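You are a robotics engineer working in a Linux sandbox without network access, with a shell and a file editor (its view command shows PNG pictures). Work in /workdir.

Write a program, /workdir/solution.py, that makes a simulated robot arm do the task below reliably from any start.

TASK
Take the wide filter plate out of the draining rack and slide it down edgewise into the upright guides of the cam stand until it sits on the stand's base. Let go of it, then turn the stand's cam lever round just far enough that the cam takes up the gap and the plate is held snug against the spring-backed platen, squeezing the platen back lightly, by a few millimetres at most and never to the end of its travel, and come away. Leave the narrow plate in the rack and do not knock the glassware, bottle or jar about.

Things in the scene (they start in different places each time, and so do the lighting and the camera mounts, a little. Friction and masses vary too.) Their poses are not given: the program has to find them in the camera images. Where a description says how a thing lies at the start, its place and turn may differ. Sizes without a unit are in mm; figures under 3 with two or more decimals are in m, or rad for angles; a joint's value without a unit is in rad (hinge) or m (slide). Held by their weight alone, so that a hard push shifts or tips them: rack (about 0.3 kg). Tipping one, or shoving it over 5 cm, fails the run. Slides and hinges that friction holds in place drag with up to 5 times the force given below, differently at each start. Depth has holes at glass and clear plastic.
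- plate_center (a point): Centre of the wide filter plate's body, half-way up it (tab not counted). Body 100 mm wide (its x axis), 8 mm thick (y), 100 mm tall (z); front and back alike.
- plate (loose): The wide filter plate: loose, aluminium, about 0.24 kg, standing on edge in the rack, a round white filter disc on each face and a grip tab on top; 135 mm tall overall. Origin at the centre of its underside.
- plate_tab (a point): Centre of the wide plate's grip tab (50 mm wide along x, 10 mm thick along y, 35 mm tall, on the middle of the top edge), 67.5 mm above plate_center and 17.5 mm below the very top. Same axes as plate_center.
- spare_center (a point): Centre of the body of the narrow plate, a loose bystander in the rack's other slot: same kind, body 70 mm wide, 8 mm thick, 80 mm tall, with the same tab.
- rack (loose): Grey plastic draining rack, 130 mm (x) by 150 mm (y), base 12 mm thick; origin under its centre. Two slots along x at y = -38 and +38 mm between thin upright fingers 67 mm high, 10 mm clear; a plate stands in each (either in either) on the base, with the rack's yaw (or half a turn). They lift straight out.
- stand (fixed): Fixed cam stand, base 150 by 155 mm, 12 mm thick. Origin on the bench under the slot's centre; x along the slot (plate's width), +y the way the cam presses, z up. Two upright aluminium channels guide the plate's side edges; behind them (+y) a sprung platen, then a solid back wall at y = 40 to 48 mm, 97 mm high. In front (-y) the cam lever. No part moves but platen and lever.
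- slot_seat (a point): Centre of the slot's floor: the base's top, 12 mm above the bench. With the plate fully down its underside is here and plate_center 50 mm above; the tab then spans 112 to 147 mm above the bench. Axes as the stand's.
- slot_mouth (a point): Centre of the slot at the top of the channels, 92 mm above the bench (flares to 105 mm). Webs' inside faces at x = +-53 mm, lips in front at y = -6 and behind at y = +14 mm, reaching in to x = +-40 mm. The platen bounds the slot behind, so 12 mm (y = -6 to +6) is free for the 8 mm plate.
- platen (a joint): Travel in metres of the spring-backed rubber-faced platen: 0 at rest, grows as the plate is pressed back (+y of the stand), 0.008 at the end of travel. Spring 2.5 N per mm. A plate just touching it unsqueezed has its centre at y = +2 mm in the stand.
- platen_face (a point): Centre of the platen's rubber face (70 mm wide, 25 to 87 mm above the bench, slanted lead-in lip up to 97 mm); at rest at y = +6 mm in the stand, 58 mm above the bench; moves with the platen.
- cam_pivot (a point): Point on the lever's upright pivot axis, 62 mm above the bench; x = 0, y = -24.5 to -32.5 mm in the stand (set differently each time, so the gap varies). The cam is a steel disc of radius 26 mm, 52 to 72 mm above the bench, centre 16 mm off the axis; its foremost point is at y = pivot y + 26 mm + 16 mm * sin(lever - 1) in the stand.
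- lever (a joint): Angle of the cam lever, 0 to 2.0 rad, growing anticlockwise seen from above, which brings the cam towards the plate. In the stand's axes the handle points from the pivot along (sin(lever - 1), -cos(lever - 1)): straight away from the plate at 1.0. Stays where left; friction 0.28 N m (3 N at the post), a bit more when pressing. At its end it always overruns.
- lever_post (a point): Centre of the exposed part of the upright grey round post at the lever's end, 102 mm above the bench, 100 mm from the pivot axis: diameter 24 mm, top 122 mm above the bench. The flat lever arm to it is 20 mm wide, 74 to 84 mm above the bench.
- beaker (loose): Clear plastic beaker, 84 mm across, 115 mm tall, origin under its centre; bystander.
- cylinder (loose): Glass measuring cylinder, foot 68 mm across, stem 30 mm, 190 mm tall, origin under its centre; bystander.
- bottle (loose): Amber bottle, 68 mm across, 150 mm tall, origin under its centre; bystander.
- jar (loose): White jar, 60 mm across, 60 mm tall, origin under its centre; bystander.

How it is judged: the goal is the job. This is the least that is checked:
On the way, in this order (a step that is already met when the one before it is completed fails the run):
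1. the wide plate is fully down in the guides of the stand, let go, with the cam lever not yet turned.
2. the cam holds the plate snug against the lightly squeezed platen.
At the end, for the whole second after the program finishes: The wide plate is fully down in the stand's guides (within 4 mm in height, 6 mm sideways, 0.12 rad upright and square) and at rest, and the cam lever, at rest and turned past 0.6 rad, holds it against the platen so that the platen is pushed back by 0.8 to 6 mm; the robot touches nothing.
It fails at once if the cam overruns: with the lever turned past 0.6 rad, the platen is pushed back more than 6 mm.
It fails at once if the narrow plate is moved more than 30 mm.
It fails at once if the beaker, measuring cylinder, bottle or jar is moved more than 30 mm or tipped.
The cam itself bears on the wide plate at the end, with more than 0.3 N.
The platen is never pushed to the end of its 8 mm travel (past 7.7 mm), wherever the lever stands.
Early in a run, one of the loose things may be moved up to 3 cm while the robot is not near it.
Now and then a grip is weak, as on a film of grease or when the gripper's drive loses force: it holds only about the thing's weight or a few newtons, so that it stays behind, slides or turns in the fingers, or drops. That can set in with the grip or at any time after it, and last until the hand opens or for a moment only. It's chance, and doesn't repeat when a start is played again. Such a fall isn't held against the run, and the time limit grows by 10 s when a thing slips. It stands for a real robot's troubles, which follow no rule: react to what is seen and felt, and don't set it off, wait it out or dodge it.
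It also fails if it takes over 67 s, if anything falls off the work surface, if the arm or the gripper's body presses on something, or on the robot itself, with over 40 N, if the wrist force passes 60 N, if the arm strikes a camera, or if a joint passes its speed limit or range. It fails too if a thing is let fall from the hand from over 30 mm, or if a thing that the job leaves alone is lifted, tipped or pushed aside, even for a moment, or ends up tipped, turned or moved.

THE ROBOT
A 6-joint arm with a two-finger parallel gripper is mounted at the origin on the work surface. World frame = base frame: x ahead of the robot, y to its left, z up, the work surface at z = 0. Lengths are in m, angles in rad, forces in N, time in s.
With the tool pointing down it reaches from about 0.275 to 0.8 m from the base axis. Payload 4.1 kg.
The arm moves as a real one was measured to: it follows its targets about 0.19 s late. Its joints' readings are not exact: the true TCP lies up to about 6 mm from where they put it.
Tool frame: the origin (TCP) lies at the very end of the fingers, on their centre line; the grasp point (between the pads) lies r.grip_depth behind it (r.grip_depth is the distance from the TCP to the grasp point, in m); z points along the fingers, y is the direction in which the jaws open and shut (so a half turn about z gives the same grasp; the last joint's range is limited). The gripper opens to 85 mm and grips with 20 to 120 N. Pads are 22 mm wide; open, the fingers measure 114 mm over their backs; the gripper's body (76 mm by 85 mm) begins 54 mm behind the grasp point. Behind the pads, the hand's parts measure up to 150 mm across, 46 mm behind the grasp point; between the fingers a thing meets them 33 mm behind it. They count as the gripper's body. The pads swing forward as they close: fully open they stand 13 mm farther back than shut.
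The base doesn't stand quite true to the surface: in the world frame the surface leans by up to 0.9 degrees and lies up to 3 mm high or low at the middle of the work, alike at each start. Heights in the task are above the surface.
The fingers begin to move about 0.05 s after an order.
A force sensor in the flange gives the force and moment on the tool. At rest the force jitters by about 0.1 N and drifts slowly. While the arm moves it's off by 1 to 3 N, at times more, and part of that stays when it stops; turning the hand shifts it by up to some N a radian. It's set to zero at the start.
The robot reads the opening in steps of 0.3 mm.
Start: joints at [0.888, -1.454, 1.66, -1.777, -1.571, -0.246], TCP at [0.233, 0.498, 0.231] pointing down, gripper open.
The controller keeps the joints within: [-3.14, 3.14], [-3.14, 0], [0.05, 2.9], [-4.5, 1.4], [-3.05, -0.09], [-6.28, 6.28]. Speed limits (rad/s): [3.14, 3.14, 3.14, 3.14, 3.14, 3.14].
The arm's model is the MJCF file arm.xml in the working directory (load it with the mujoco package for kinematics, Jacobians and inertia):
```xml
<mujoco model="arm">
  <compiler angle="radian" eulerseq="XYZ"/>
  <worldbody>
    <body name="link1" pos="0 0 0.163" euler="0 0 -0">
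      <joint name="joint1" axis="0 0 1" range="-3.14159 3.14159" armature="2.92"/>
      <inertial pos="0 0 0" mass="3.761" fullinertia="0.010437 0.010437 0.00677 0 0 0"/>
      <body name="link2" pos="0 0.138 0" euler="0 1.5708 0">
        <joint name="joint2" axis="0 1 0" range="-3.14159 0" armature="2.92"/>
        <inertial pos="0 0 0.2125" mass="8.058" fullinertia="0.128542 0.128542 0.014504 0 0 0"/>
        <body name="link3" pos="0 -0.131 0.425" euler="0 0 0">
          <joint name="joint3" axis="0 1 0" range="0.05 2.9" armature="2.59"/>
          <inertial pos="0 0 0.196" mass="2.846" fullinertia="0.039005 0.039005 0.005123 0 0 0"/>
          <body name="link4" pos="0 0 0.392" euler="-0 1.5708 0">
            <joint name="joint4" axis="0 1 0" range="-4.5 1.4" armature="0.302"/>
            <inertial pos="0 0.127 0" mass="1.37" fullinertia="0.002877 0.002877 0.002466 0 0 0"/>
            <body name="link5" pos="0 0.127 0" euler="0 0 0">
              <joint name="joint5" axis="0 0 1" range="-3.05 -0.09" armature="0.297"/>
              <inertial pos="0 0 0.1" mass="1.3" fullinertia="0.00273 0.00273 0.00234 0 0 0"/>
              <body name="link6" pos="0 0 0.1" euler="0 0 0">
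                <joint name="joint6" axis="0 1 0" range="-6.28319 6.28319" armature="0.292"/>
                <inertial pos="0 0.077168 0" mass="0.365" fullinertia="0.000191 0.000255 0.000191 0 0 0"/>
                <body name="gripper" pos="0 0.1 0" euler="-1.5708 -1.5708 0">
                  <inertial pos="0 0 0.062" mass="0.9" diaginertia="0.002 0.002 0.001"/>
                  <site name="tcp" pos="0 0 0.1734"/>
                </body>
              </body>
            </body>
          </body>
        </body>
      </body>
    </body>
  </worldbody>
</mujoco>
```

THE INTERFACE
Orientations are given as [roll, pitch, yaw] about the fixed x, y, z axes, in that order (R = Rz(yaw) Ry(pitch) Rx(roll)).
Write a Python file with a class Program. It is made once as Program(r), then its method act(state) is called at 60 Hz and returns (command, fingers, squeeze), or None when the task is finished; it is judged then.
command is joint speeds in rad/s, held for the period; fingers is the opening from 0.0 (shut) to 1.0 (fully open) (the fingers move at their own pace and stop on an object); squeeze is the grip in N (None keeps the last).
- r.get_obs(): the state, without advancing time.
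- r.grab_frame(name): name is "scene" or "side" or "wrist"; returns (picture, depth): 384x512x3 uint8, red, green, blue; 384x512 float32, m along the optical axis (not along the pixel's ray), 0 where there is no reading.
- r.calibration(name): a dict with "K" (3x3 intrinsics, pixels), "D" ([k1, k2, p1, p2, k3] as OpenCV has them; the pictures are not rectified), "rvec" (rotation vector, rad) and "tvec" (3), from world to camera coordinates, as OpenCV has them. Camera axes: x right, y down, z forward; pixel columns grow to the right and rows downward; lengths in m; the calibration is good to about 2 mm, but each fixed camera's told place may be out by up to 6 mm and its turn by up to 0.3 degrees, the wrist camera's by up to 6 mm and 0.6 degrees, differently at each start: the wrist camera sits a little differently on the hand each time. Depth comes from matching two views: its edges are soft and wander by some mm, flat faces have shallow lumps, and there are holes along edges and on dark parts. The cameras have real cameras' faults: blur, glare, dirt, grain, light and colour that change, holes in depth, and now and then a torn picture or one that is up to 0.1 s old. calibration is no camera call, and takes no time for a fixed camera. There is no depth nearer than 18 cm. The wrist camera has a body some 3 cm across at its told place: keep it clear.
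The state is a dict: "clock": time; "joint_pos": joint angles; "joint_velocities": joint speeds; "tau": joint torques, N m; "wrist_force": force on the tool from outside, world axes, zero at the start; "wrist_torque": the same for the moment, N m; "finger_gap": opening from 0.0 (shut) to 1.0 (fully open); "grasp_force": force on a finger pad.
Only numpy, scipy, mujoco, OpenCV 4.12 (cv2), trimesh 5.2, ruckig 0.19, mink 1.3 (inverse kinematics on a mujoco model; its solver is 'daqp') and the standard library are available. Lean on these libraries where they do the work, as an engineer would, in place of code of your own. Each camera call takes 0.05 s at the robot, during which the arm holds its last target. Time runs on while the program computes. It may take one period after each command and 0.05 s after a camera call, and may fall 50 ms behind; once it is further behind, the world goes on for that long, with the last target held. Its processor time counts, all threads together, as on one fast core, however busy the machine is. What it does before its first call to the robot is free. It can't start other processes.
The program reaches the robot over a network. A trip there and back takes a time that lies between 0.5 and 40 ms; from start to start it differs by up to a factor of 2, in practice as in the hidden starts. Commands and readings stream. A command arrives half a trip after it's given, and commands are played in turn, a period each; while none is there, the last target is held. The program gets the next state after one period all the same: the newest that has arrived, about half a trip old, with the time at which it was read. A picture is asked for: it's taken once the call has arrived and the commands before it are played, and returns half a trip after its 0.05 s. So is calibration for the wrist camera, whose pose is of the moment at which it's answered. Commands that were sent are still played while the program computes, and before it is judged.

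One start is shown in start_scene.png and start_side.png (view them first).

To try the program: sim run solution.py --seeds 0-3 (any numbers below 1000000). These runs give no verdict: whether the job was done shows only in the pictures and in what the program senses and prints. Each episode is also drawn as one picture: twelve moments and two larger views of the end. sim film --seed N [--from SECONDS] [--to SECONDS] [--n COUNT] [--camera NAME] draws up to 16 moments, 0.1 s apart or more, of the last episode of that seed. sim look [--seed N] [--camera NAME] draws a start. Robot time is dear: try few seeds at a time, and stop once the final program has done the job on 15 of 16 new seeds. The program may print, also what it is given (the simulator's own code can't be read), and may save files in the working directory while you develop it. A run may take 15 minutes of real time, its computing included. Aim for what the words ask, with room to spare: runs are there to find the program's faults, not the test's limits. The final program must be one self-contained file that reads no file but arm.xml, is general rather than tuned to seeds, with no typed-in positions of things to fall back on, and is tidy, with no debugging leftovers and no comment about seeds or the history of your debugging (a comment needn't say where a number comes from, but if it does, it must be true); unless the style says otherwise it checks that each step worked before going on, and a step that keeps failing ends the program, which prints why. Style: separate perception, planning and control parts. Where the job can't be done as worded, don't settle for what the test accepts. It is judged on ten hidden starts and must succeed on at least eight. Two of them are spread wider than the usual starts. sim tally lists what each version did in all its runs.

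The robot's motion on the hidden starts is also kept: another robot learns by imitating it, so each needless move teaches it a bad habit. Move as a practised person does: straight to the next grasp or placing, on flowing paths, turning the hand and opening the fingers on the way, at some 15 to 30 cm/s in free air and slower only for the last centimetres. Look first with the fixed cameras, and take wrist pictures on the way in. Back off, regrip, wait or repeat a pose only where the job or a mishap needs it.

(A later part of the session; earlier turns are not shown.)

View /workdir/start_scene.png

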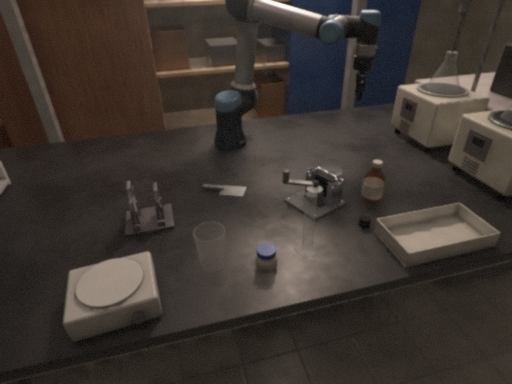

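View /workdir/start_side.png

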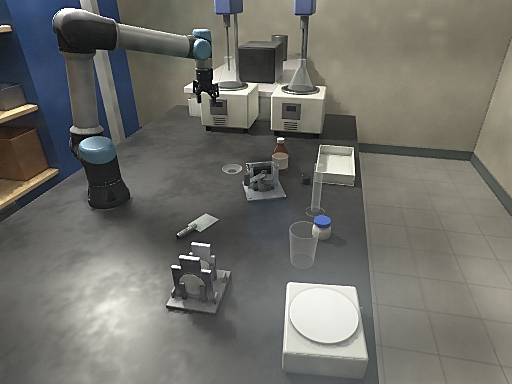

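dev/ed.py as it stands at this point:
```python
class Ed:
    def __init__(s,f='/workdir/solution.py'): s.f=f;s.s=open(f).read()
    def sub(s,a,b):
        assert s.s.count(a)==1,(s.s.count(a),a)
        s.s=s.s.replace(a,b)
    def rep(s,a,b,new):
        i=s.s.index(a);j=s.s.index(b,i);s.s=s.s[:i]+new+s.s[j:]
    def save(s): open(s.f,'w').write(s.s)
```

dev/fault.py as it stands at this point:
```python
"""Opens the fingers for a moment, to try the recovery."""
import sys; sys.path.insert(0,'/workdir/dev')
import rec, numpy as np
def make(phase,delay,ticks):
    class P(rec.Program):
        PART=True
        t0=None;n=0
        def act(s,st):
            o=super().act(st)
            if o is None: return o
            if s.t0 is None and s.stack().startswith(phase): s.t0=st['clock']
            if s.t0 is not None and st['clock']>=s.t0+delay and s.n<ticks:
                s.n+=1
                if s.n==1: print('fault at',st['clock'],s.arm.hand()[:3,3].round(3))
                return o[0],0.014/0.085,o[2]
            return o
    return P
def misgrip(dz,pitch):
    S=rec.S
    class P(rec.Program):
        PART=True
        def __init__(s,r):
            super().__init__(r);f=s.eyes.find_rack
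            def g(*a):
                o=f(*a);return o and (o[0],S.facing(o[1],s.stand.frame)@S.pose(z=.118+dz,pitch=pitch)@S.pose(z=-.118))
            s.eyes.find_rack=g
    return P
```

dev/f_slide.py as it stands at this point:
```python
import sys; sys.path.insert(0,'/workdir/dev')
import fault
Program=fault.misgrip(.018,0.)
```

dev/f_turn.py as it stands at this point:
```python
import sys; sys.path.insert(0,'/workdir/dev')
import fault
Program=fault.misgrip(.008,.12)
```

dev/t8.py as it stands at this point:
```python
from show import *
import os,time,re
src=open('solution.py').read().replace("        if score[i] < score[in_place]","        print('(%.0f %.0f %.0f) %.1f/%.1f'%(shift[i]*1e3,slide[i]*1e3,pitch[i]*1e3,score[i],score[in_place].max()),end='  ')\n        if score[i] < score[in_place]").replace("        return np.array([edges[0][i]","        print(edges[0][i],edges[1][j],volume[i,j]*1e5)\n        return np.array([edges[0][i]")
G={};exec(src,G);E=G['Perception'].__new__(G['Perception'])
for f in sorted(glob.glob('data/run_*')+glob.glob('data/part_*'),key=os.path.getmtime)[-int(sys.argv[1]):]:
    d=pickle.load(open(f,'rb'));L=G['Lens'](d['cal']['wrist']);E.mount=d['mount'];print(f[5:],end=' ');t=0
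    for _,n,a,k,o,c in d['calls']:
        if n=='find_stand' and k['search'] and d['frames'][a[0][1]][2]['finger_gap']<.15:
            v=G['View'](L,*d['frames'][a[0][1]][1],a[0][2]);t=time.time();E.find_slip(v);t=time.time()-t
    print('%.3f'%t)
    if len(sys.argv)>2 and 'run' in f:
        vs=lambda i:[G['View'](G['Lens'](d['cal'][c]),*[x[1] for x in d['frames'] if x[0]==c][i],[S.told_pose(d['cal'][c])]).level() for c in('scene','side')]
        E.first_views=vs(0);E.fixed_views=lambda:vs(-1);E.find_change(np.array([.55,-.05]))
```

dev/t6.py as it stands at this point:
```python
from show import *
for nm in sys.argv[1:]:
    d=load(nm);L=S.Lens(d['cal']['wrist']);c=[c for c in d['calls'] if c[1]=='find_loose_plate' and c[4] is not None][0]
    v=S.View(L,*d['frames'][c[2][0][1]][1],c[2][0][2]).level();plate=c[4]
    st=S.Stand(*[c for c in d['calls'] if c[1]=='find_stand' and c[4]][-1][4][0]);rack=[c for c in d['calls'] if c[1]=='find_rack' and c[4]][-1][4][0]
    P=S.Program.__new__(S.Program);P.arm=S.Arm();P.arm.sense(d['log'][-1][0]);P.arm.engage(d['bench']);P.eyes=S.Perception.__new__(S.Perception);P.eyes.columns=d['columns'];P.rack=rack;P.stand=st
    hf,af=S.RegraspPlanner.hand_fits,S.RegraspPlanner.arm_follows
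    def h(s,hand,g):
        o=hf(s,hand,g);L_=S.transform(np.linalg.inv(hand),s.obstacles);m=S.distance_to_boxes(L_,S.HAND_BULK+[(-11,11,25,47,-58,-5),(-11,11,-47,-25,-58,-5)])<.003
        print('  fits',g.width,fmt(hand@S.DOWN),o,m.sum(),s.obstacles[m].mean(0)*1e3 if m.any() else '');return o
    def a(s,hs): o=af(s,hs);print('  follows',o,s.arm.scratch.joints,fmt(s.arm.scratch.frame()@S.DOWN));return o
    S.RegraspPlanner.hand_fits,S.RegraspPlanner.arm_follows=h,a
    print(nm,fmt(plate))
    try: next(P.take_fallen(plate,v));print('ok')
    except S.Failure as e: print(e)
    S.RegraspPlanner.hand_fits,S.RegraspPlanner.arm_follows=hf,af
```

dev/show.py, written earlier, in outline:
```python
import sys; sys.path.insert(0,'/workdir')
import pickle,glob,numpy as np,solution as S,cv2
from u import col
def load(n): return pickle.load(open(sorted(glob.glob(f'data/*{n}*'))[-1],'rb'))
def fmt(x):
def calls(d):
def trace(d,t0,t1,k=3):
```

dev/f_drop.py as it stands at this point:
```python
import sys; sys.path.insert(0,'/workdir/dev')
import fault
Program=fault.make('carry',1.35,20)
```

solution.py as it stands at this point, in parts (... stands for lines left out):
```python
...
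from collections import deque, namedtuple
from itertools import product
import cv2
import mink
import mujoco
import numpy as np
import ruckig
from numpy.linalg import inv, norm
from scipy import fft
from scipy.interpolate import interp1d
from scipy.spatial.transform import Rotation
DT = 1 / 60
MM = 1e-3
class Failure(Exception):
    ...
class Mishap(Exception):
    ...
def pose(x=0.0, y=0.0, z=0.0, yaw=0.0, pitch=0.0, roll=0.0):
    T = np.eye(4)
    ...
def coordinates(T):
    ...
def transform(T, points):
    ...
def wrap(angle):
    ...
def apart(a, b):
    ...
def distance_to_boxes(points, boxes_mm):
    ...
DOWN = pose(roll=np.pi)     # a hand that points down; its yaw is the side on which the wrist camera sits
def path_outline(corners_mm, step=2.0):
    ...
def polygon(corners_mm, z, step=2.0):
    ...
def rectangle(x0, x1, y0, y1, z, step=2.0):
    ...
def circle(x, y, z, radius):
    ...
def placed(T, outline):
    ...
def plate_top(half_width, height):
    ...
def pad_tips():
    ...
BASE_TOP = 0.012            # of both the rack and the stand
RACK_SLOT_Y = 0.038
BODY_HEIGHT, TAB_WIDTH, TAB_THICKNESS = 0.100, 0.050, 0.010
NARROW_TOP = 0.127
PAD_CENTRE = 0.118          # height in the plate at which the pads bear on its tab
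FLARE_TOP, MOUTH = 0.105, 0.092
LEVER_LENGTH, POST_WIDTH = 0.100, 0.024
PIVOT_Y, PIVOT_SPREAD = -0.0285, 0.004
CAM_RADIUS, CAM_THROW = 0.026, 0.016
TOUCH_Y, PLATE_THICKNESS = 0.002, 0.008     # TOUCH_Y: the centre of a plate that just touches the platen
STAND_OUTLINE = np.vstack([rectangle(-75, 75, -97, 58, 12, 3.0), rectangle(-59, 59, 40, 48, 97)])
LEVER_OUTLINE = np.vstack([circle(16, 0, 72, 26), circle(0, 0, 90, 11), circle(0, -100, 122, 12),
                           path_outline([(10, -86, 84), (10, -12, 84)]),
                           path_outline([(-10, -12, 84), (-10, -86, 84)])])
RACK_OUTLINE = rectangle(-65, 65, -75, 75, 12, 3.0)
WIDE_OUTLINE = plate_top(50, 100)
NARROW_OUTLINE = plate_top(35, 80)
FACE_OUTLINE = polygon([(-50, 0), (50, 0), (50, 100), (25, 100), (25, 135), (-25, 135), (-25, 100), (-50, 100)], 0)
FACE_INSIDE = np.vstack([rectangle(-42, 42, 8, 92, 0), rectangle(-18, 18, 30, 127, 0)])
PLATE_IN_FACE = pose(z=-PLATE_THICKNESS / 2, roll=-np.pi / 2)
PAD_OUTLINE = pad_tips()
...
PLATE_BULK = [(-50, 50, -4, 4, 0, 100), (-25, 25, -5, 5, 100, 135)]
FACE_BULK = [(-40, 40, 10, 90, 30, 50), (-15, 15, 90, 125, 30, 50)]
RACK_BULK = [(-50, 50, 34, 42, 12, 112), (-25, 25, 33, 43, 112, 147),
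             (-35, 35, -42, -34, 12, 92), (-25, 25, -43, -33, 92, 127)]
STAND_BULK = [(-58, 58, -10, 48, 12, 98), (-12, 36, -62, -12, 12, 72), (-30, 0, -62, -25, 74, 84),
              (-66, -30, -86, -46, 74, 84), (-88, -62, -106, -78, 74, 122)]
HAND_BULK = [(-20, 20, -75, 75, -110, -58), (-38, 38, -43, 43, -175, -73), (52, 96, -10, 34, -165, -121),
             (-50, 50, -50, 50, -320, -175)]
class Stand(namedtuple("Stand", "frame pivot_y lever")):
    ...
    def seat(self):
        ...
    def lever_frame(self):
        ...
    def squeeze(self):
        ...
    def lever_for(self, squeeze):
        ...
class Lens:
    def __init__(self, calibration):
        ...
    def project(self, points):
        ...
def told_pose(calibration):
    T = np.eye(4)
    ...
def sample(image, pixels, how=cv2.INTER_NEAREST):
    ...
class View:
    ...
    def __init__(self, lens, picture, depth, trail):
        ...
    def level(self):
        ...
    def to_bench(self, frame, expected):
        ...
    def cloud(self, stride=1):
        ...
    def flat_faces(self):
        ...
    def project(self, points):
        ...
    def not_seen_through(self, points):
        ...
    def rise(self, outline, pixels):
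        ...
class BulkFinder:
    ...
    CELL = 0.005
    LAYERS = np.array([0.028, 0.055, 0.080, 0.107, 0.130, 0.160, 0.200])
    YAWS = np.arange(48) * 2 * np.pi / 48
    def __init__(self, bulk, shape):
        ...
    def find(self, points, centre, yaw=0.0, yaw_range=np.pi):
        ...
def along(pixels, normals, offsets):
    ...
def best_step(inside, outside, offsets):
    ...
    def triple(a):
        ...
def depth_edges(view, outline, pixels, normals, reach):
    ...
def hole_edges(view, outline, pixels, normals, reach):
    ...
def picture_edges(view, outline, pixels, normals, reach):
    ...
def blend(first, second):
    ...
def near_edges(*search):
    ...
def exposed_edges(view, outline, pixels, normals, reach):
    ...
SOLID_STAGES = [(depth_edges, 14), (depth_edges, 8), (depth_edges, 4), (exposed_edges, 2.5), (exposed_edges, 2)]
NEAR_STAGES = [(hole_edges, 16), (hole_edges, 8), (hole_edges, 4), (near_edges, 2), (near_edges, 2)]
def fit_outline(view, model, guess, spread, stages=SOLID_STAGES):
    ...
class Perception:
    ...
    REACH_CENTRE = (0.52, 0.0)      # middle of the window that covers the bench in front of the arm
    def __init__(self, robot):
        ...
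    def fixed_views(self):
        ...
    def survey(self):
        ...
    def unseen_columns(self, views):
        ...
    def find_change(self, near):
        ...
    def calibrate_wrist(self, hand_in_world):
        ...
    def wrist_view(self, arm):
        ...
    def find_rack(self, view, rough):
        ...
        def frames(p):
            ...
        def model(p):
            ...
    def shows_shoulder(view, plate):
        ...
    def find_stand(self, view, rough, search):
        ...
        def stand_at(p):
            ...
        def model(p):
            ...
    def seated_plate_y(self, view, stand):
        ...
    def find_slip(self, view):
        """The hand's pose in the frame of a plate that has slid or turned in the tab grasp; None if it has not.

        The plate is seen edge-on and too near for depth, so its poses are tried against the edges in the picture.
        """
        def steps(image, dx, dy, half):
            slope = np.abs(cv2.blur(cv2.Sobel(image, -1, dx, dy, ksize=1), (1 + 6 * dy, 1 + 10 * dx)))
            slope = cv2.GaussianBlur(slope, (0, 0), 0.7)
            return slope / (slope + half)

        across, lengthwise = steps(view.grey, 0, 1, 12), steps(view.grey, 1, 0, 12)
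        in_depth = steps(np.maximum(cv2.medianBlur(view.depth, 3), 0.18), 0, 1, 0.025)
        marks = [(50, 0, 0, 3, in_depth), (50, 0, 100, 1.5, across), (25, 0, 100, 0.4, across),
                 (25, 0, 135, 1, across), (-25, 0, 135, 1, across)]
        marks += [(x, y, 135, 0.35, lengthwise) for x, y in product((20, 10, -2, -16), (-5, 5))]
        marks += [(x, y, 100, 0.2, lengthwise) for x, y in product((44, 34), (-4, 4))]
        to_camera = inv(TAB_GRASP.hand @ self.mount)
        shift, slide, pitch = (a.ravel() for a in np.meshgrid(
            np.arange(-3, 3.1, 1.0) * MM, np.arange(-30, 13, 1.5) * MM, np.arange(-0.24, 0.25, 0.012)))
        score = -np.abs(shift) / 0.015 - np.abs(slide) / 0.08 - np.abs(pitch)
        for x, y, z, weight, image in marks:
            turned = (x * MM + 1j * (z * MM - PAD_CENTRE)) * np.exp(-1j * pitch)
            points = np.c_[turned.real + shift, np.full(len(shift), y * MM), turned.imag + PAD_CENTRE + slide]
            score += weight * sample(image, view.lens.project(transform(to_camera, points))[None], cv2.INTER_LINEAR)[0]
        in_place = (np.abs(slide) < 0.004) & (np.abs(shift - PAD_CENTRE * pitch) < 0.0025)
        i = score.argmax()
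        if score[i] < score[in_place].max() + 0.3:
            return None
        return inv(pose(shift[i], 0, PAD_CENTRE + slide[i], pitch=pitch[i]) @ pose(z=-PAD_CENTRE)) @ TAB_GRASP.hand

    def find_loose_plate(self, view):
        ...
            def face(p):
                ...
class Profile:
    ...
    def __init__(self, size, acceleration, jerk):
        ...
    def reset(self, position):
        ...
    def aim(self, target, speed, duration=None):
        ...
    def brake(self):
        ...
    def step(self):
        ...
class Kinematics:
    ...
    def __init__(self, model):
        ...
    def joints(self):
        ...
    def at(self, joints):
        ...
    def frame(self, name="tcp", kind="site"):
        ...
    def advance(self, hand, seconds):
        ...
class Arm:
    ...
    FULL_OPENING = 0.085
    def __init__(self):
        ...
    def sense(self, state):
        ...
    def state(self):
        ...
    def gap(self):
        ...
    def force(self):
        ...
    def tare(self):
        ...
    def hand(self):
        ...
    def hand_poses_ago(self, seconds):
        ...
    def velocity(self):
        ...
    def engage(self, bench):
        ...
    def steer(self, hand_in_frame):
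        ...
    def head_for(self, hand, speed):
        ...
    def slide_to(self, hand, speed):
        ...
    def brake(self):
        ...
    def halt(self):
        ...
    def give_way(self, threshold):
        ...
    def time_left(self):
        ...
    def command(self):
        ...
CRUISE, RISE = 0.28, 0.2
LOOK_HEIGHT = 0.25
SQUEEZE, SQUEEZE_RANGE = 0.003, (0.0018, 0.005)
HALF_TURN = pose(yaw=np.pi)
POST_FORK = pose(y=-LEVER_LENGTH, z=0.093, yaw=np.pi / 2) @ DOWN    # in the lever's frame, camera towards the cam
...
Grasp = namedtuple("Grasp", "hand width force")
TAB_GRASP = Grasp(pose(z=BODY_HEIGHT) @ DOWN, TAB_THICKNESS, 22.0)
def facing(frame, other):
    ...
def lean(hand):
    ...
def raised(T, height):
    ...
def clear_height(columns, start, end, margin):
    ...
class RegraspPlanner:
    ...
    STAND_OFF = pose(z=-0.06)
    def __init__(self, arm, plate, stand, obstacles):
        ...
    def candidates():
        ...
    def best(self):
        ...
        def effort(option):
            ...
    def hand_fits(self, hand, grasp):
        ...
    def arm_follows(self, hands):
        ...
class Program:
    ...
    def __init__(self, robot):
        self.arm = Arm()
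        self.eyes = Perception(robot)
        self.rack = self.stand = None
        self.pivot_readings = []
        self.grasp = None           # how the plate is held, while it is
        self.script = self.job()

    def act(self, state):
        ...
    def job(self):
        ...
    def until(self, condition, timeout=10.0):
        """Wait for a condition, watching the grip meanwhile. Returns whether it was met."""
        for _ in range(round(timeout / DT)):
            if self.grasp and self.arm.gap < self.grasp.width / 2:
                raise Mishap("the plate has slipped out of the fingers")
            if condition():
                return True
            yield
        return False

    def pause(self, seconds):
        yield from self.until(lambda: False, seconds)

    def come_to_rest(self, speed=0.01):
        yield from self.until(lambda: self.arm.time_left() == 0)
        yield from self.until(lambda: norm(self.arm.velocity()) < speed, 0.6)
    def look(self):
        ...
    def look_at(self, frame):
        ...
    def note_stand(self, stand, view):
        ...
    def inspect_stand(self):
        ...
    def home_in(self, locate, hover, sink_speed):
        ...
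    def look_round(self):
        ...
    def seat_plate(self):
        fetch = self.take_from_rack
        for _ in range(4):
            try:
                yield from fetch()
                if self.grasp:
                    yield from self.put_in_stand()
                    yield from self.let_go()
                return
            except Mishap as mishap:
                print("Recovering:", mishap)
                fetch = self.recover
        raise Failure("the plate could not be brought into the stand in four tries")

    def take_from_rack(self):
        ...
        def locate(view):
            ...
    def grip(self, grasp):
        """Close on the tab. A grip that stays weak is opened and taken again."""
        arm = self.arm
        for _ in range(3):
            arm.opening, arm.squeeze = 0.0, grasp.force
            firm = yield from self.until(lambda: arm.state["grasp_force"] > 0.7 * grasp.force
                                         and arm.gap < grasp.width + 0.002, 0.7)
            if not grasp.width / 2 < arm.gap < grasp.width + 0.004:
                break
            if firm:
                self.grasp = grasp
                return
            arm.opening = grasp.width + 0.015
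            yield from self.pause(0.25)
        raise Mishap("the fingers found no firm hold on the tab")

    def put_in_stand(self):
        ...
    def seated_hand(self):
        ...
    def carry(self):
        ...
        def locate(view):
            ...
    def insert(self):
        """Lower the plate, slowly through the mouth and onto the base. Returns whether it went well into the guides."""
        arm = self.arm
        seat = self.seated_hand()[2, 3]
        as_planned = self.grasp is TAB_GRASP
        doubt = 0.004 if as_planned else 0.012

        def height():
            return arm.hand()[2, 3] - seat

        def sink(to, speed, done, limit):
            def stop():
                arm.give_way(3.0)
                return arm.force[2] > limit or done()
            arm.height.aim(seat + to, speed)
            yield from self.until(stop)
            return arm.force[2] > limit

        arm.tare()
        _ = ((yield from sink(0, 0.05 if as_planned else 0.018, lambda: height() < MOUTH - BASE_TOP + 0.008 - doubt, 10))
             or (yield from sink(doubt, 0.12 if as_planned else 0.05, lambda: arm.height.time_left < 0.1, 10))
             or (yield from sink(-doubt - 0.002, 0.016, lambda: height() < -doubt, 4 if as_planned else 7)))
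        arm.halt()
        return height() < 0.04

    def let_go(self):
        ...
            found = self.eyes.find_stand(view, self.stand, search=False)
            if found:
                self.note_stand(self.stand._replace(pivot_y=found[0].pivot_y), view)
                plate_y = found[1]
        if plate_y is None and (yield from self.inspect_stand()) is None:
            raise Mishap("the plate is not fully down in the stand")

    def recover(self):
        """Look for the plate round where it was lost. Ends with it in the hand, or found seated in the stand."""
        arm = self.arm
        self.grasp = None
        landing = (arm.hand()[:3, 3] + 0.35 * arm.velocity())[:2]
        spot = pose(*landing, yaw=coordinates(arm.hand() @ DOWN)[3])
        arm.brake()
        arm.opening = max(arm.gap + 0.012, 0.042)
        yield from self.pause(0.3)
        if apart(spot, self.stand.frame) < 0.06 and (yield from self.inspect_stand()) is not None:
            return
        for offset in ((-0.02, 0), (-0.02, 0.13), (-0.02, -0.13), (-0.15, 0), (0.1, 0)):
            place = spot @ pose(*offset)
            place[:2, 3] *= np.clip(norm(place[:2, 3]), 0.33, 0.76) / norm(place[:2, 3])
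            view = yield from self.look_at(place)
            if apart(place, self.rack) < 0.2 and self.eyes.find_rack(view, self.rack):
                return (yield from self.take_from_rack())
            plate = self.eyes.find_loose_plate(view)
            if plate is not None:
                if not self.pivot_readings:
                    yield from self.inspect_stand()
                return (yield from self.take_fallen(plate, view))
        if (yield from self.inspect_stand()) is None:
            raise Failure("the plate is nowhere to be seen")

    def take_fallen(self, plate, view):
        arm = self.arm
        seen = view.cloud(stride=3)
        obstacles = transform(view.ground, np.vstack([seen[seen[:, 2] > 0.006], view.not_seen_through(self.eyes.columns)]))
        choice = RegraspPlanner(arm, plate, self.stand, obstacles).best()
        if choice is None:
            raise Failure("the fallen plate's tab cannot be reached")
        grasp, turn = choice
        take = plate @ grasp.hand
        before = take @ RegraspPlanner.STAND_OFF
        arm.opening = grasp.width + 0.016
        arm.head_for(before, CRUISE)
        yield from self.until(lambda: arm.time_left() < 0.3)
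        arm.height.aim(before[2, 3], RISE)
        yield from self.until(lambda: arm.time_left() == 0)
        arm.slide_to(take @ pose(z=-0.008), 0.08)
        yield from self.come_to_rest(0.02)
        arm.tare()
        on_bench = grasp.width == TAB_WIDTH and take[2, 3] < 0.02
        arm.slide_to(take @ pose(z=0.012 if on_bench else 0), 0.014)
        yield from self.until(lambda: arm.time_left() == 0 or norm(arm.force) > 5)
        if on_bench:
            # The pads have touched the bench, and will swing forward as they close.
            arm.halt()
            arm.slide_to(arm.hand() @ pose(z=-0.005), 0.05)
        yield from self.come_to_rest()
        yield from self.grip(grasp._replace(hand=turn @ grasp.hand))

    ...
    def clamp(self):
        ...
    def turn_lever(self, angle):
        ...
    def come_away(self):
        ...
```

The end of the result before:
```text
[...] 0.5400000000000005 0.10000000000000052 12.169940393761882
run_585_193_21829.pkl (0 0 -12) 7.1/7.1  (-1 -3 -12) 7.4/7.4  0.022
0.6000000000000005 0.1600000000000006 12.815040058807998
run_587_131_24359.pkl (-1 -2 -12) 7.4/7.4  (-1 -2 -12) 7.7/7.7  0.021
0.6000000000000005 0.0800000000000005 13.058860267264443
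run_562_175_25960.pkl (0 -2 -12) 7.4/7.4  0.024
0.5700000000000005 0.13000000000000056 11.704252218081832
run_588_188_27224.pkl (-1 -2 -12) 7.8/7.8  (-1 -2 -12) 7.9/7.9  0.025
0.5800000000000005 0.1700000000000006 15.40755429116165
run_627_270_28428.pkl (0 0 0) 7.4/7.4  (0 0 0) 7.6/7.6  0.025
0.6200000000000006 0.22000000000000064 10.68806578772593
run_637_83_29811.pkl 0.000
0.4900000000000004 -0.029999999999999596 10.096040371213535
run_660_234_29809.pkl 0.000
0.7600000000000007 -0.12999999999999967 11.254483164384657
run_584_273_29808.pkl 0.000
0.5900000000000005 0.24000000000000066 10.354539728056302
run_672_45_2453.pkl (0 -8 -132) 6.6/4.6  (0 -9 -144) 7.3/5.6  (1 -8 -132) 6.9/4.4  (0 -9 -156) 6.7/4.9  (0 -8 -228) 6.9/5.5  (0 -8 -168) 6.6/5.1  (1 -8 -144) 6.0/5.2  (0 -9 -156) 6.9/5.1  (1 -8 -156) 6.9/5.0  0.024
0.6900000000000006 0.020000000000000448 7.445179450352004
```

```bash
cd /workdir; python - <<'E'
import sys;sys.path.insert(0,'dev')
from ed import Ed
e=Ed()
e.sub("marks = [(50, 0, 0, 3, in_depth)","marks = [(51.2, 0, 0, 3, in_depth)")
e.sub("        marks = [(51.2","        # x, y, z in the plate (mm), weight, image. The bottom corner shows a little too large in the depth.\n        marks = [(51.2")
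e.rep("    def recover(self):","    def take_fallen",'''    def places_to_search(self, lost):
        """Where to look for the plate: where it came from or was going, then where the fixed cameras see a change."""
        yaw = coordinates(lost @ DOWN if lean(lost) < 0.1 else self.stand.frame)[3]
        here = pose(*lost[:2, 3], yaw=yaw)
        if apart(lost, self.rack) < 0.07 or apart(lost, self.stand.frame) < 0.05:
            yield here
        change = self.eyes.find_change(lost[:2, 3])
        spot = here if change is None else pose(*change, yaw=yaw)
        for offset in ((-0.03, 0), (-0.03, 0.13), (-0.03, -0.13), (-0.14, 0)):
            place = spot @ pose(*offset)
            place[:2, 3] *= np.clip(norm(place[:2, 3]), 0.33, 0.76) / norm(place[:2, 3])
            yield place
        yield here

    def recover(self):
        """Look for the plate. Ends with it in the hand, or found fully down in the stand."""
        arm = self.arm
        self.grasp, lost = None, arm.hand()
        arm.brake()
        arm.opening = max(arm.gap + 0.012, 0.042)
        yield from self.pause(0.15)
        arm.height.aim(LOOK_HEIGHT, RISE)
        yield from self.pause(0.5)
        yield from self.until(lambda: arm.hand()[2, 3] > 0.18)
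        for place in self.places_to_search(lost):
            view = yield from self.look_at(place)
            found = apart(place, self.stand.frame) < 0.1 and self.eyes.find_stand(view, self.stand, search=True)
            if found:
                self.note_stand(found[0], view)
                if found[1] is not None:
                    return
            if apart(place, self.rack) < 0.15 and self.eyes.find_rack(view, self.rack):
                return (yield from self.take_from_rack())
            plate = self.eyes.find_loose_plate(view)
            if plate is not None:
                if not self.pivot_readings:
                    yield from self.inspect_stand()
                return (yield from self.take_fallen(plate, view))
        raise Failure("the plate is nowhere to be seen")

''')
e.sub("""            if self.grasp and self.arm.gap < self.grasp.width / 2:
                raise Mishap("the plate has slipped out of the fingers")
""","""            if self.grasp:
                self.watch_grip()
""")
e.sub("    def pause(self",'''    def watch_grip(self):
        if self.arm.gap < self.grasp.width / 2:
            raise Mishap("the plate has slipped out of the fingers")
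        if self.arm.state["grasp_force"] < 0.5 * self.grasp.force:
            self.arm.squeeze, self.grip_faltered = max(self.grasp.force, 60.0), True

    def pause(self''')
e.sub("        self.grasp = None           # how the plate is held, while it is\n","        self.grasp = None           # how the plate is held, while it is\n        self.grip_faltered = False\n")
e.sub("                self.grasp = grasp\n","                self.grasp, self.grip_faltered = grasp, False\n")
e.sub("as_planned = self.grasp is TAB_GRASP","as_planned = self.grasp is TAB_GRASP and not self.grip_faltered")
e.save()
E
mk(){ printf "import sys; sys.path.insert(0,'/workdir/dev')\nimport fault\nProgram=fault.$2\n" > dev/f_$1.py; }
mk drop2 "make('carry',1.8,20)"; mk turn2 "misgrip(.012,-.1)"
sim run dev/f_slide.py --seeds 17| grep -v drawn;sim run dev/f_turn.py --seeds 0| grep -v drawn; sim run dev/f_turn2.py --seeds 18| grep -v drawn; sim run dev/f_drop.py --seeds 16;sim run dev/f_drop2.py --seeds 19-21; python dev/t8.py 14 | grep run_
```

```text
seed 17: ran (21.57 s, 0.36 s of it while the program computed)
  peaks (forces smoothed over 0.04 s; joint_speed as a share of its limit): {'wrist_N': 13.75, 'joint_speed': 0.45}
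  printed:
    Done: the plate is clamped, the platen pushed back by about 2.7 mm.
    run_625_147_4189 0.0:look_round 0.5:take_from_rack/home_in 4.8:take_from_rack 5.6:take_from_rack/grip 6.0:carry 8.6:carry/home_in 9.7:insert 14.2:let_go 14.9:turn_lever 18.5:come_away
1 run
seed 0: ran (22.8 s, 0.39 s of it while the program computed)
  peaks (forces smoothed over 0.04 s; joint_speed as a share of its limit): {'wrist_N': 15.89, 'joint_speed': 0.4}
  printed:
    Done: the plate is clamped, the platen pushed back by about 3.2 mm.
    run_666_43_5310 0.0:look_round 0.4:take_from_rack/home_in 3.9:take_from_rack 4.8:take_from_rack/grip 5.1:carry 7.2:carry/home_in 8.4:insert 14.1:let_go 14.2:let_go/inspect_stand/look_at 15.5:turn_lever 19.7:come_away
1 run
seed 18: ran (23.69 s, 0.45 s of it while the program computed)
  peaks (forces smoothed over 0.04 s; joint_speed as a share of its limit): {'wrist_N': 15.13, 'joint_speed': 0.5}
  printed:
    Done: the plate is clamped, the platen pushed back by about 2.7 mm.
    run_519_42_6487 0.0:look_round 0.4:take_from_rack/home_in 4.6:take_from_rack 5.4:take_from_rack/grip 5.7:carry 8.2:carry/home_in 9.4:insert 15.1:let_go 15.2:let_go/inspect_stand/look_at 16.5:turn_lever 20.6:come_away
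1 run
seed 16: ran (21.82 s, 0.68 s of it while the program computed)
  peaks (forces smoothed over 0.04 s; joint_speed as a share of its limit): {'wrist_N': 15.43, 'joint_speed': 0.44}
  printed:
    Recovering: the plate has slipped out of the fingers
    fault at 6.6083 [ 0.475 -0.173  0.249]
    Done: the plate is clamped, the platen pushed back by about 2.4 mm.
    run_637_84_7861 0.0:look_round 0.5:take_from_rack/home_in 4.0:take_from_rack 4.9:take_from_rack/grip 5.3:carry 5.9:recover 6.5:recover/look_at 6.8:recover/take_from_rack/home_in 7.0:recover/take_from_rack 8.3:recover/take_from_rack/grip 8.7:carry 10.4:carry/home_in 11.7:insert 14.0:let_go 14.8:turn_lever 18.7:come_away
seed 16 drawn, picture: /workdir/pics/film_37_16.png
1 run
seed 19: ran (34.19 s, 0.63 s of it while the program computed)
  peaks (forces smoothed over 0.04 s; joint_speed as a share of its limit): {'wrist_N': 28.93, 'joint_speed': 0.69}
  printed:
    fault at 7.6333 [ 0.409 -0.13   0.26 ]
    Recovering: the plate has slipped out of the fingers
    Recovering: the plate caught on the guides
    Recovering: the plate caught on the guides
    Recovering: the plate caught on the guides
    Stopped: the plate keeps catching on the guides
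    run_487_249_9105 0.0:look_round 0.7:take_from_rack/home_in 4.6:take_from_rack 5.5:take_from_rack/grip 5.8:carry 8.1:recover 8.8:recover/look_at 10.6:recover/inspect_stand/look_at 12.7:recover/take_fallen 18.8:recover/take_fallen/grip 19.1:carry 24.3:insert 25.7:carry 27.7:insert 29.2:carry 31.2:insert
seed 20: ran (13.87 s, 0.44 s of it while the program computed)
  peaks (forces smoothed over 0.04 s; joint_speed as a share of its limit): {'wrist_N': 5.03, 'joint_speed': 0.24}
  printed:
    fault at 7.775 [ 0.522 -0.207  0.257]
    Recovering: the plate has slipped out of the fingers
    Stopped: the fallen plate's tab cannot be reached
    run_538_142_9107 0.0:look_round 0.5:take_from_rack/home_in 4.8:take_from_rack 5.7:take_from_rack/grip 6.0:carry 8.3:recover 8.9:recover/look_at 10.5:recover/inspect_stand/look_at
seed 21: ran (13.37 s, 0.4 s of it while the program computed)
  peaks (forces smoothed over 0.04 s; joint_speed as a share of its limit): {'wrist_N': 4.94, 'joint_speed': 0.25}
  printed:
    fault at 7.425 [ 0.562 -0.099  0.257]
    Recovering: the plate has slipped out of the fingers
    Stopped: the fallen plate's tab cannot be reached
    run_555_167_9106 0.0:look_round 0.4:take_from_rack/home_in 4.4:take_from_rack 5.3:take_from_rack/grip 5.6:carry 7.9:recover 8.6:recover/look_at 10.2:recover/inspect_stand/look_at
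seed 19 drawn, picture: /workdir/pics/film_40_19.png
seed 20 drawn, picture: /workdir/pics/film_40_20.png
seed 21 drawn, picture: /workdir/pics/film_40_21.png
3 run
run_625_147_4189.pkl (0 -20 12) 6.5/5.5  (0 -20 0) 7.1/5.8  0.026
run_666_43_5310.pkl (1 -6 -120) 6.7/5.2  (0 -9 -120) 6.7/5.3  (0 -8 -120) 7.1/5.0  0.028
run_519_42_6487.pkl (-2 -16 96) 6.8/3.2  (-1 -14 96) 6.9/4.8  (-2 -16 96) 7.1/5.7  0.026
run_637_84_7861.pkl (0 -2 12) 7.0/7.0  (0 -3 0) 6.7/6.7  (0 -3 0) 7.2/7.2  0.014
run_538_142_9107.pkl 0.000
run_555_167_9106.pkl 0.000
run_487_249_9105.pkl 0.000
```

```bash
cd /workdir; python dev/t6.py run_538_142_9107 run_555_167_9106 | awk '!s[$0]++' | cut -c1-150; python dev/show.py run_487_249_9105 18.6 26 10| grep -v "find_rack"; python - <<'E'
import sys;sys.path.insert(0,'dev')
from show import *
ims=[];ims2=[]
for n in('run_487_249_9105','run_538_142_9107','run_555_167_9106'):
    d=load(n)
    for c in d['calls']:
        if c[1]=='find_loose_plate' and c[4] is not None:
            im,dep=d['frames'][c[2][0][1]][1];im=im[...,::-1].copy()
            v=S.View(S.Lens(d['cal']['wrist']),im,dep,c[2][0][2])
            for p in v.project(S.placed(c[4]@np.linalg.inv(S.PLATE_IN_FACE),S.FACE_OUTLINE)[::3,0]): cv2.circle(im,tuple(p.round().astype(int).tolist()),1,(0,0,255),-1)
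            ims.append(im)
    if not ims2: ims2=[d['frames'][-1][1][0][...,::-1],col(d['frames'][-1][1][1],.15,.3,d['frames'][-1][1][1]>0),cv2.resize(d['frames'][-3][1][0][80:224,230:422,::-1],(512,384))]
cv2.imwrite('pics/a.png',np.vstack([np.hstack(ims),np.hstack(ims2)]))
E
```

View /workdir/pics/a.png

```text
run_538_142_9107 [  489.   -112.9    14.4   401.     29.7 -1580.9]
  fits 0.05 [  446.6   -12.8    15.5 -1140.4  -780.5   -41.8] False 4 [497.9  60.7  90.1]
  fits 0.05 [ 446.6  -12.8   15.5 2001.2  780.5   41.8] False 4 [497.9  60.7  90.1]
  fits 0.05 [  446.2   -12.3    12.8 -1152.3  -530.6   -34.4] False 41 [489.5  40.  103.7]
  fits 0.05 [ 446.2  -12.3   12.8 1989.3  530.6   34.4] False 41 [489.5  40.  103.7]
  fits 0.05 [  445.9   -11.6     9.9 -1161.2  -280.8   -30.9] False 54 [487.9  34.9 108.6]
  fits 0.05 [ 445.9  -11.6    9.9 1980.4  280.8   30.9] False 54 [487.9  34.9 108.6]
the fallen plate's tab cannot be reached
run_555_167_9106 [  563.9   -32.1     9.7   139.4    -8.  -1456.5]
  fits 0.05 [  548.9    74.5    24.3 -1437.6  -656.5    10.2] False 380 [545.1 136.5  83.6]
  fits 0.05 [ 548.9   74.5   24.3 1704.   656.5  -10.2] False 490 [544.3 153.4  83.9]
  fits 0.05 [  548.8    75.5    21.7 -1434.8  -406.5     8.8] False 238 [536.8 120.3  82.6]
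  fits 0.05 [ 548.8   75.5   21.7 1706.8  406.5   -8.8] False 261 [537.4 128.3  83.9]
  fits 0.05 [  548.6    76.6    19.  -1432.6  -156.5     8.1] False 120 [505.1  98.3  93.4]
  fits 0.05 [ 548.6   76.6   19.  1709.   156.5   -8.1] False 120 [505.1  98.3  93.4]
0.00 calibrate_wrist  True cpu 0.095
0.00 survey  ([ 395. -255.    0. 2618.    0.    0.], [ 480.   250.     0.  -261.8    0.     0. ]) cpu 0.553
8.78 find_change  [ 0.5 -0.1] cpu 0.083
10.68 find_loose_plate drift 1.0 0.0 [  482.    -85.7     6.8 -1610.5    -8.3 -1542.1] cpu 0.072
12.78 find_stand drift 1.2 0.0 (([ 487.2  248.7    2.7 -106.9  -16.9   -1.5], -26.3, 40.9), None) cpu 0.032
18.68 er/take_fallen [586.9 -89.9   2.7 -44.1] [ 2.2 -0.1  2.9] F [ 0.7 -0.5 -1.1] M [-0.3 -7.9  0.1] gap 65.9 g 0
18.85 ke_fallen/grip [588.6 -90.    4.9 -44.2] [0.5 0.  0.7] F [ 0.5 -0.5 -0.9] M [-0.3 -8.1  0.1] gap 65.9 g 0
19.02 ke_fallen/grip [589.  -90.    5.5 -44.2] [ 0.1 -0.   0.1] F [ 1.   1.  -0.7] M [ 1.6 -8.6 -1. ] gap 52.8 g 0
19.18 carry [589.4 -90.    6.2 -44.3] [-0.3  0.1  1.4] F [ 0.9 -0.1  6.8] M [ 1.3  0.6 -0.7] gap 46.3 g 101
19.35 carry [589.1 -89.9   7.1 -44.2] [ 0.  -0.  15.8] F [ 0.2 -0.3 -3.6] M [ -0.9 -11.7   0.2] gap 46.3 g 102
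19.52 carry [589.  -89.9  17.5 -44.1] [ 0.1 -0.1 25.4] F [ 0.9 -0.6 -5.6] M [ -0.5 -13.6   0.1] gap 46.3 g 103
19.68 carry [589.1 -90.   35.5 -44.2] [-0.1 -0.  27.4] F [ 0.8  0.2 -4.8] M [ -0.6 -13.3   0.1] gap 46.3 g 103
19.85 carry [589.2 -90.   55.1 -44.2] [-0.1  0.  27.8] F [ 1.  -2.1 -3.7] M [ -0.6 -13.3   0. ] gap 46.3 g 103
20.02 carry [589.2 -90.   75.  -44.2] [-0.1  0.  27.9] F [ 0.4 -1.  -3.9] M [ -0.6 -13.3   0. ] gap 46.3 g 103
20.18 carry [589.2 -90.   95.  -44.2] [-0.1  0.  27.9] F [ 2.  -0.6 -4.3] M [ -0.6 -13.2   0.1] gap 46.3 g 103
20.35 carry [589.3 -90.  115.  -44.2] [-0.2  0.  27.9] F [-0.2 -0.1 -3.6] M [ -0.6 -13.3   0.2] gap 46.3 g 103
20.52 carry [589.3 -90.  135.  -44.2] [-0.2  0.  27.9] F [ 2.   0.7 -4.7] M [ -0.5 -13.3   0.1] gap 46.3 g 103
20.68 carry [589.3 -90.  155.  -44.2] [-0.2  0.  27.9] F [-1.   0.2 -4.9] M [ -0.5 -13.2   0.1] gap 46.3 g 103
20.85 carry [589.3 -90.  175.  -44.2] [-0.2  0.  27.9] F [-0.2 -0.3 -4.1] M [ -0.6 -13.2   0.1] gap 46.3 g 103
21.02 carry [589.3 -90.  195.  -44.2] [-0.2  0.  27.9] F [ 0.4 -1.3 -4.3] M [ -0.6 -13.3   0.1] gap 46.3 g 103
21.18 carry [589.3 -90.  215.  -44.2] [-0.2  0.  27.9] F [ 0.8 -0.5 -3.7] M [ -0.6 -13.2   0. ] gap 46.3 g 103
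21.35 carry [589.3 -90.  235.  -44.2] [-1.2  3.1 27.9] F [ 0.2 -2.2 -4.2] M [ -0.6 -13.2   0.1] gap 46.3 g 103
21.52 carry [588.7 -87.7 254.8 -54. ] [-6.4 19.8 26.5] F [ 0.8 -1.  -4.5] M [ -1.5 -13.6   0.7] gap 46.3 g 103
21.68 carry [ 584.7  -74.1  273.5 -112.1] [-13.9  43.5  13.5] F [ 2.3 -2.3 -3.8] M [ -2.6 -12.3   1. ] gap 46.3 g 103
21.85 carry [ 575.9  -43.9  284.  -237.4] [-18.7  57.7   3.1] F [ 1.6 -3.3 -3.5] M [-3.2 -9.3  0.6] gap 46.3 g 103
22.02 carry [ 563.7   -2.6  286.7 -396.5] [-20.2  61.1   0.3] F [ 1.4 -3.3 -0.2] M [-2.4 -5.2  0.2] gap 46.3 g 103
22.18 carry [ 550.1   41.6  286.9 -562.5] [-20.3  61.5   0.2] F [ 2.  -4.  -2.9] M [-1.1 -1.6  0.1] gap 46.3 g 103
22.35 carry [ 536.    86.3  286.2 -729.9] [-19.9  61.5   0.9] F [-0.2 -1.9 -4.2] M [ 1.6  1.6 -0.1] gap 46.3 g 103
22.52 carry [ 521.7  130.5  285.4 -899.5] [-19.2  61.6   1.6] F [ 0.8 -0.7 -3.2] M [ 4.8  3.7 -0.2] gap 46.3 g 103
22.68 carry [  507.4   174.2   285.1 -1071.3] [-16.1  54.2   2. ] F [ 0.9 -1.5 -1.4] M [ 9.   4.7 -0.3] gap 46.3 g 103
22.85 carry [  495.1   212.8   285.1 -1242.6] [-9.2 33.3  1.9] F [ 0.2  0.2 -0.3] M [13.7  4.6 -0.5] gap 46.3 g 103
23.02 carry [  487.8   237.4   285.3 -1411.1] [-2.6 11.3  1.7] F [ 0.2 -1.  -2.5] M [17.4  2.9 -0.7] gap 46.3 g 103
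23.18 carry [  485.7   246.6   285.4 -1562.2] [-0.5  2.1  1.6] F [ 0.7  0.3 -1.6] M [19.8  0.1 -0.3] gap 46.3 g 103
23.35 carry [  485.5   248.5   285.6 -1659.8] [-0.3  0.2 -5. ] F [ 0.4 -0.9 -2.3] M [20.6 -1.7 -0. ] gap 46.3 g 103
23.52 carry [  485.3   248.7   282.1 -1697.1] [ -0.2  -0.1 -17.6] F [-0.5 -1.4 -2. ] M [20.  -2.1 -0.2] gap 46.3 g 103
23.68 carry [  485.2   248.8   269.6 -1705.2] [ -0.1  -0.1 -21.8] F [-0.9 -1.2 -2.2] M [20.7 -2.3 -0.3] gap 46.3 g 103
23.85 carry [  485.2   248.8   253.7 -1706.6] [ -0.1  -0.1 -22.2] F [-0.3 -1.3 -2.4] M [20.9 -2.3 -0.3] gap 46.3 g 103
24.02 carry [  485.2   248.8   237.7 -1706.6] [ -0.   -0.1 -12.6] F [ 0.4 -0.3 -2.4] M [21.4 -2.5 -0.3] gap 46.3 g 103
24.18 carry [  485.1   248.7   227.8 -1706.3] [ 0.1 -0.  -2.8] F [ 0.5 -0.7 -2.5] M [21.5 -2.4 -0.3] gap 46.3 g 103
24.35 insert [  485.1   248.7   225.3 -1706.7] [ 0.1 -0.  -0.5] F [ 0.1 -0.9 -2.5] M [21.  -2.3 -0.3] gap 46.3 g 103
24.52 insert [  485.1   248.7   224.6 -1706.9] [ 0.1 -0.  -2.7] F [-0.2 -0.9 -2.4] M [20.7 -2.3 -0.4] gap 46.3 g 103
24.68 insert [  485.1   248.7   222.6 -1707. ] [ 0.  -0.1 -3.7] F [ 0.6 -0.6 -2.4] M [20.9 -2.3 -0.4] gap 46.3 g 103
24.85 insert [  485.1   248.7   219.8 -1706.9] [ 0.  -0.  -3.9] F [-0.5 -1.  -2. ] M [20.9 -2.3 -0.4] gap 46.3 g 103
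25.02 insert [  485.1   248.7   216.8 -1706.9] [ 0.1 -0.  -3.9] F [-0.6 -0.3 -1.4] M [21.  -2.3 -0.3] gap 46.3 g 103
25.18 insert [  485.1   248.7   213.8 -1706.9] [ 0.1 -0.  -3.9] F [-0.  -0.8 -2.1] M [20.9 -2.3 -0.3] gap 46.3 g 103
25.35 insert [  485.    248.7   210.8 -1706.4] [ 0.2 -0.  -3.9] F [-2.5 -0.6 -0.3] M [17.7  2.4 -5.4] gap 46.3 g 103
25.52 insert [  484.5   248.7   208.  -1704.3] [ 0.4 -0.  -4.1] F [-8.   0.1  3.4] M [ 10.   13.8 -17.3] gap 46.3 g 103
25.68 insert [  484.    248.8   205.1 -1702.3] [ 0.5 -0.1 -4.2] F [-12.4   0.2   6.9] M [  2.4  24.7 -28.9] gap 46.3 g 103
25.85 carry [  483.3   248.8   203.1 -1701.6] [ 0.9 -0.1  3.2] F [-13.7   0.5  11.5] M [ -7.3  27.4 -32.6] gap 46.3 g 103
```

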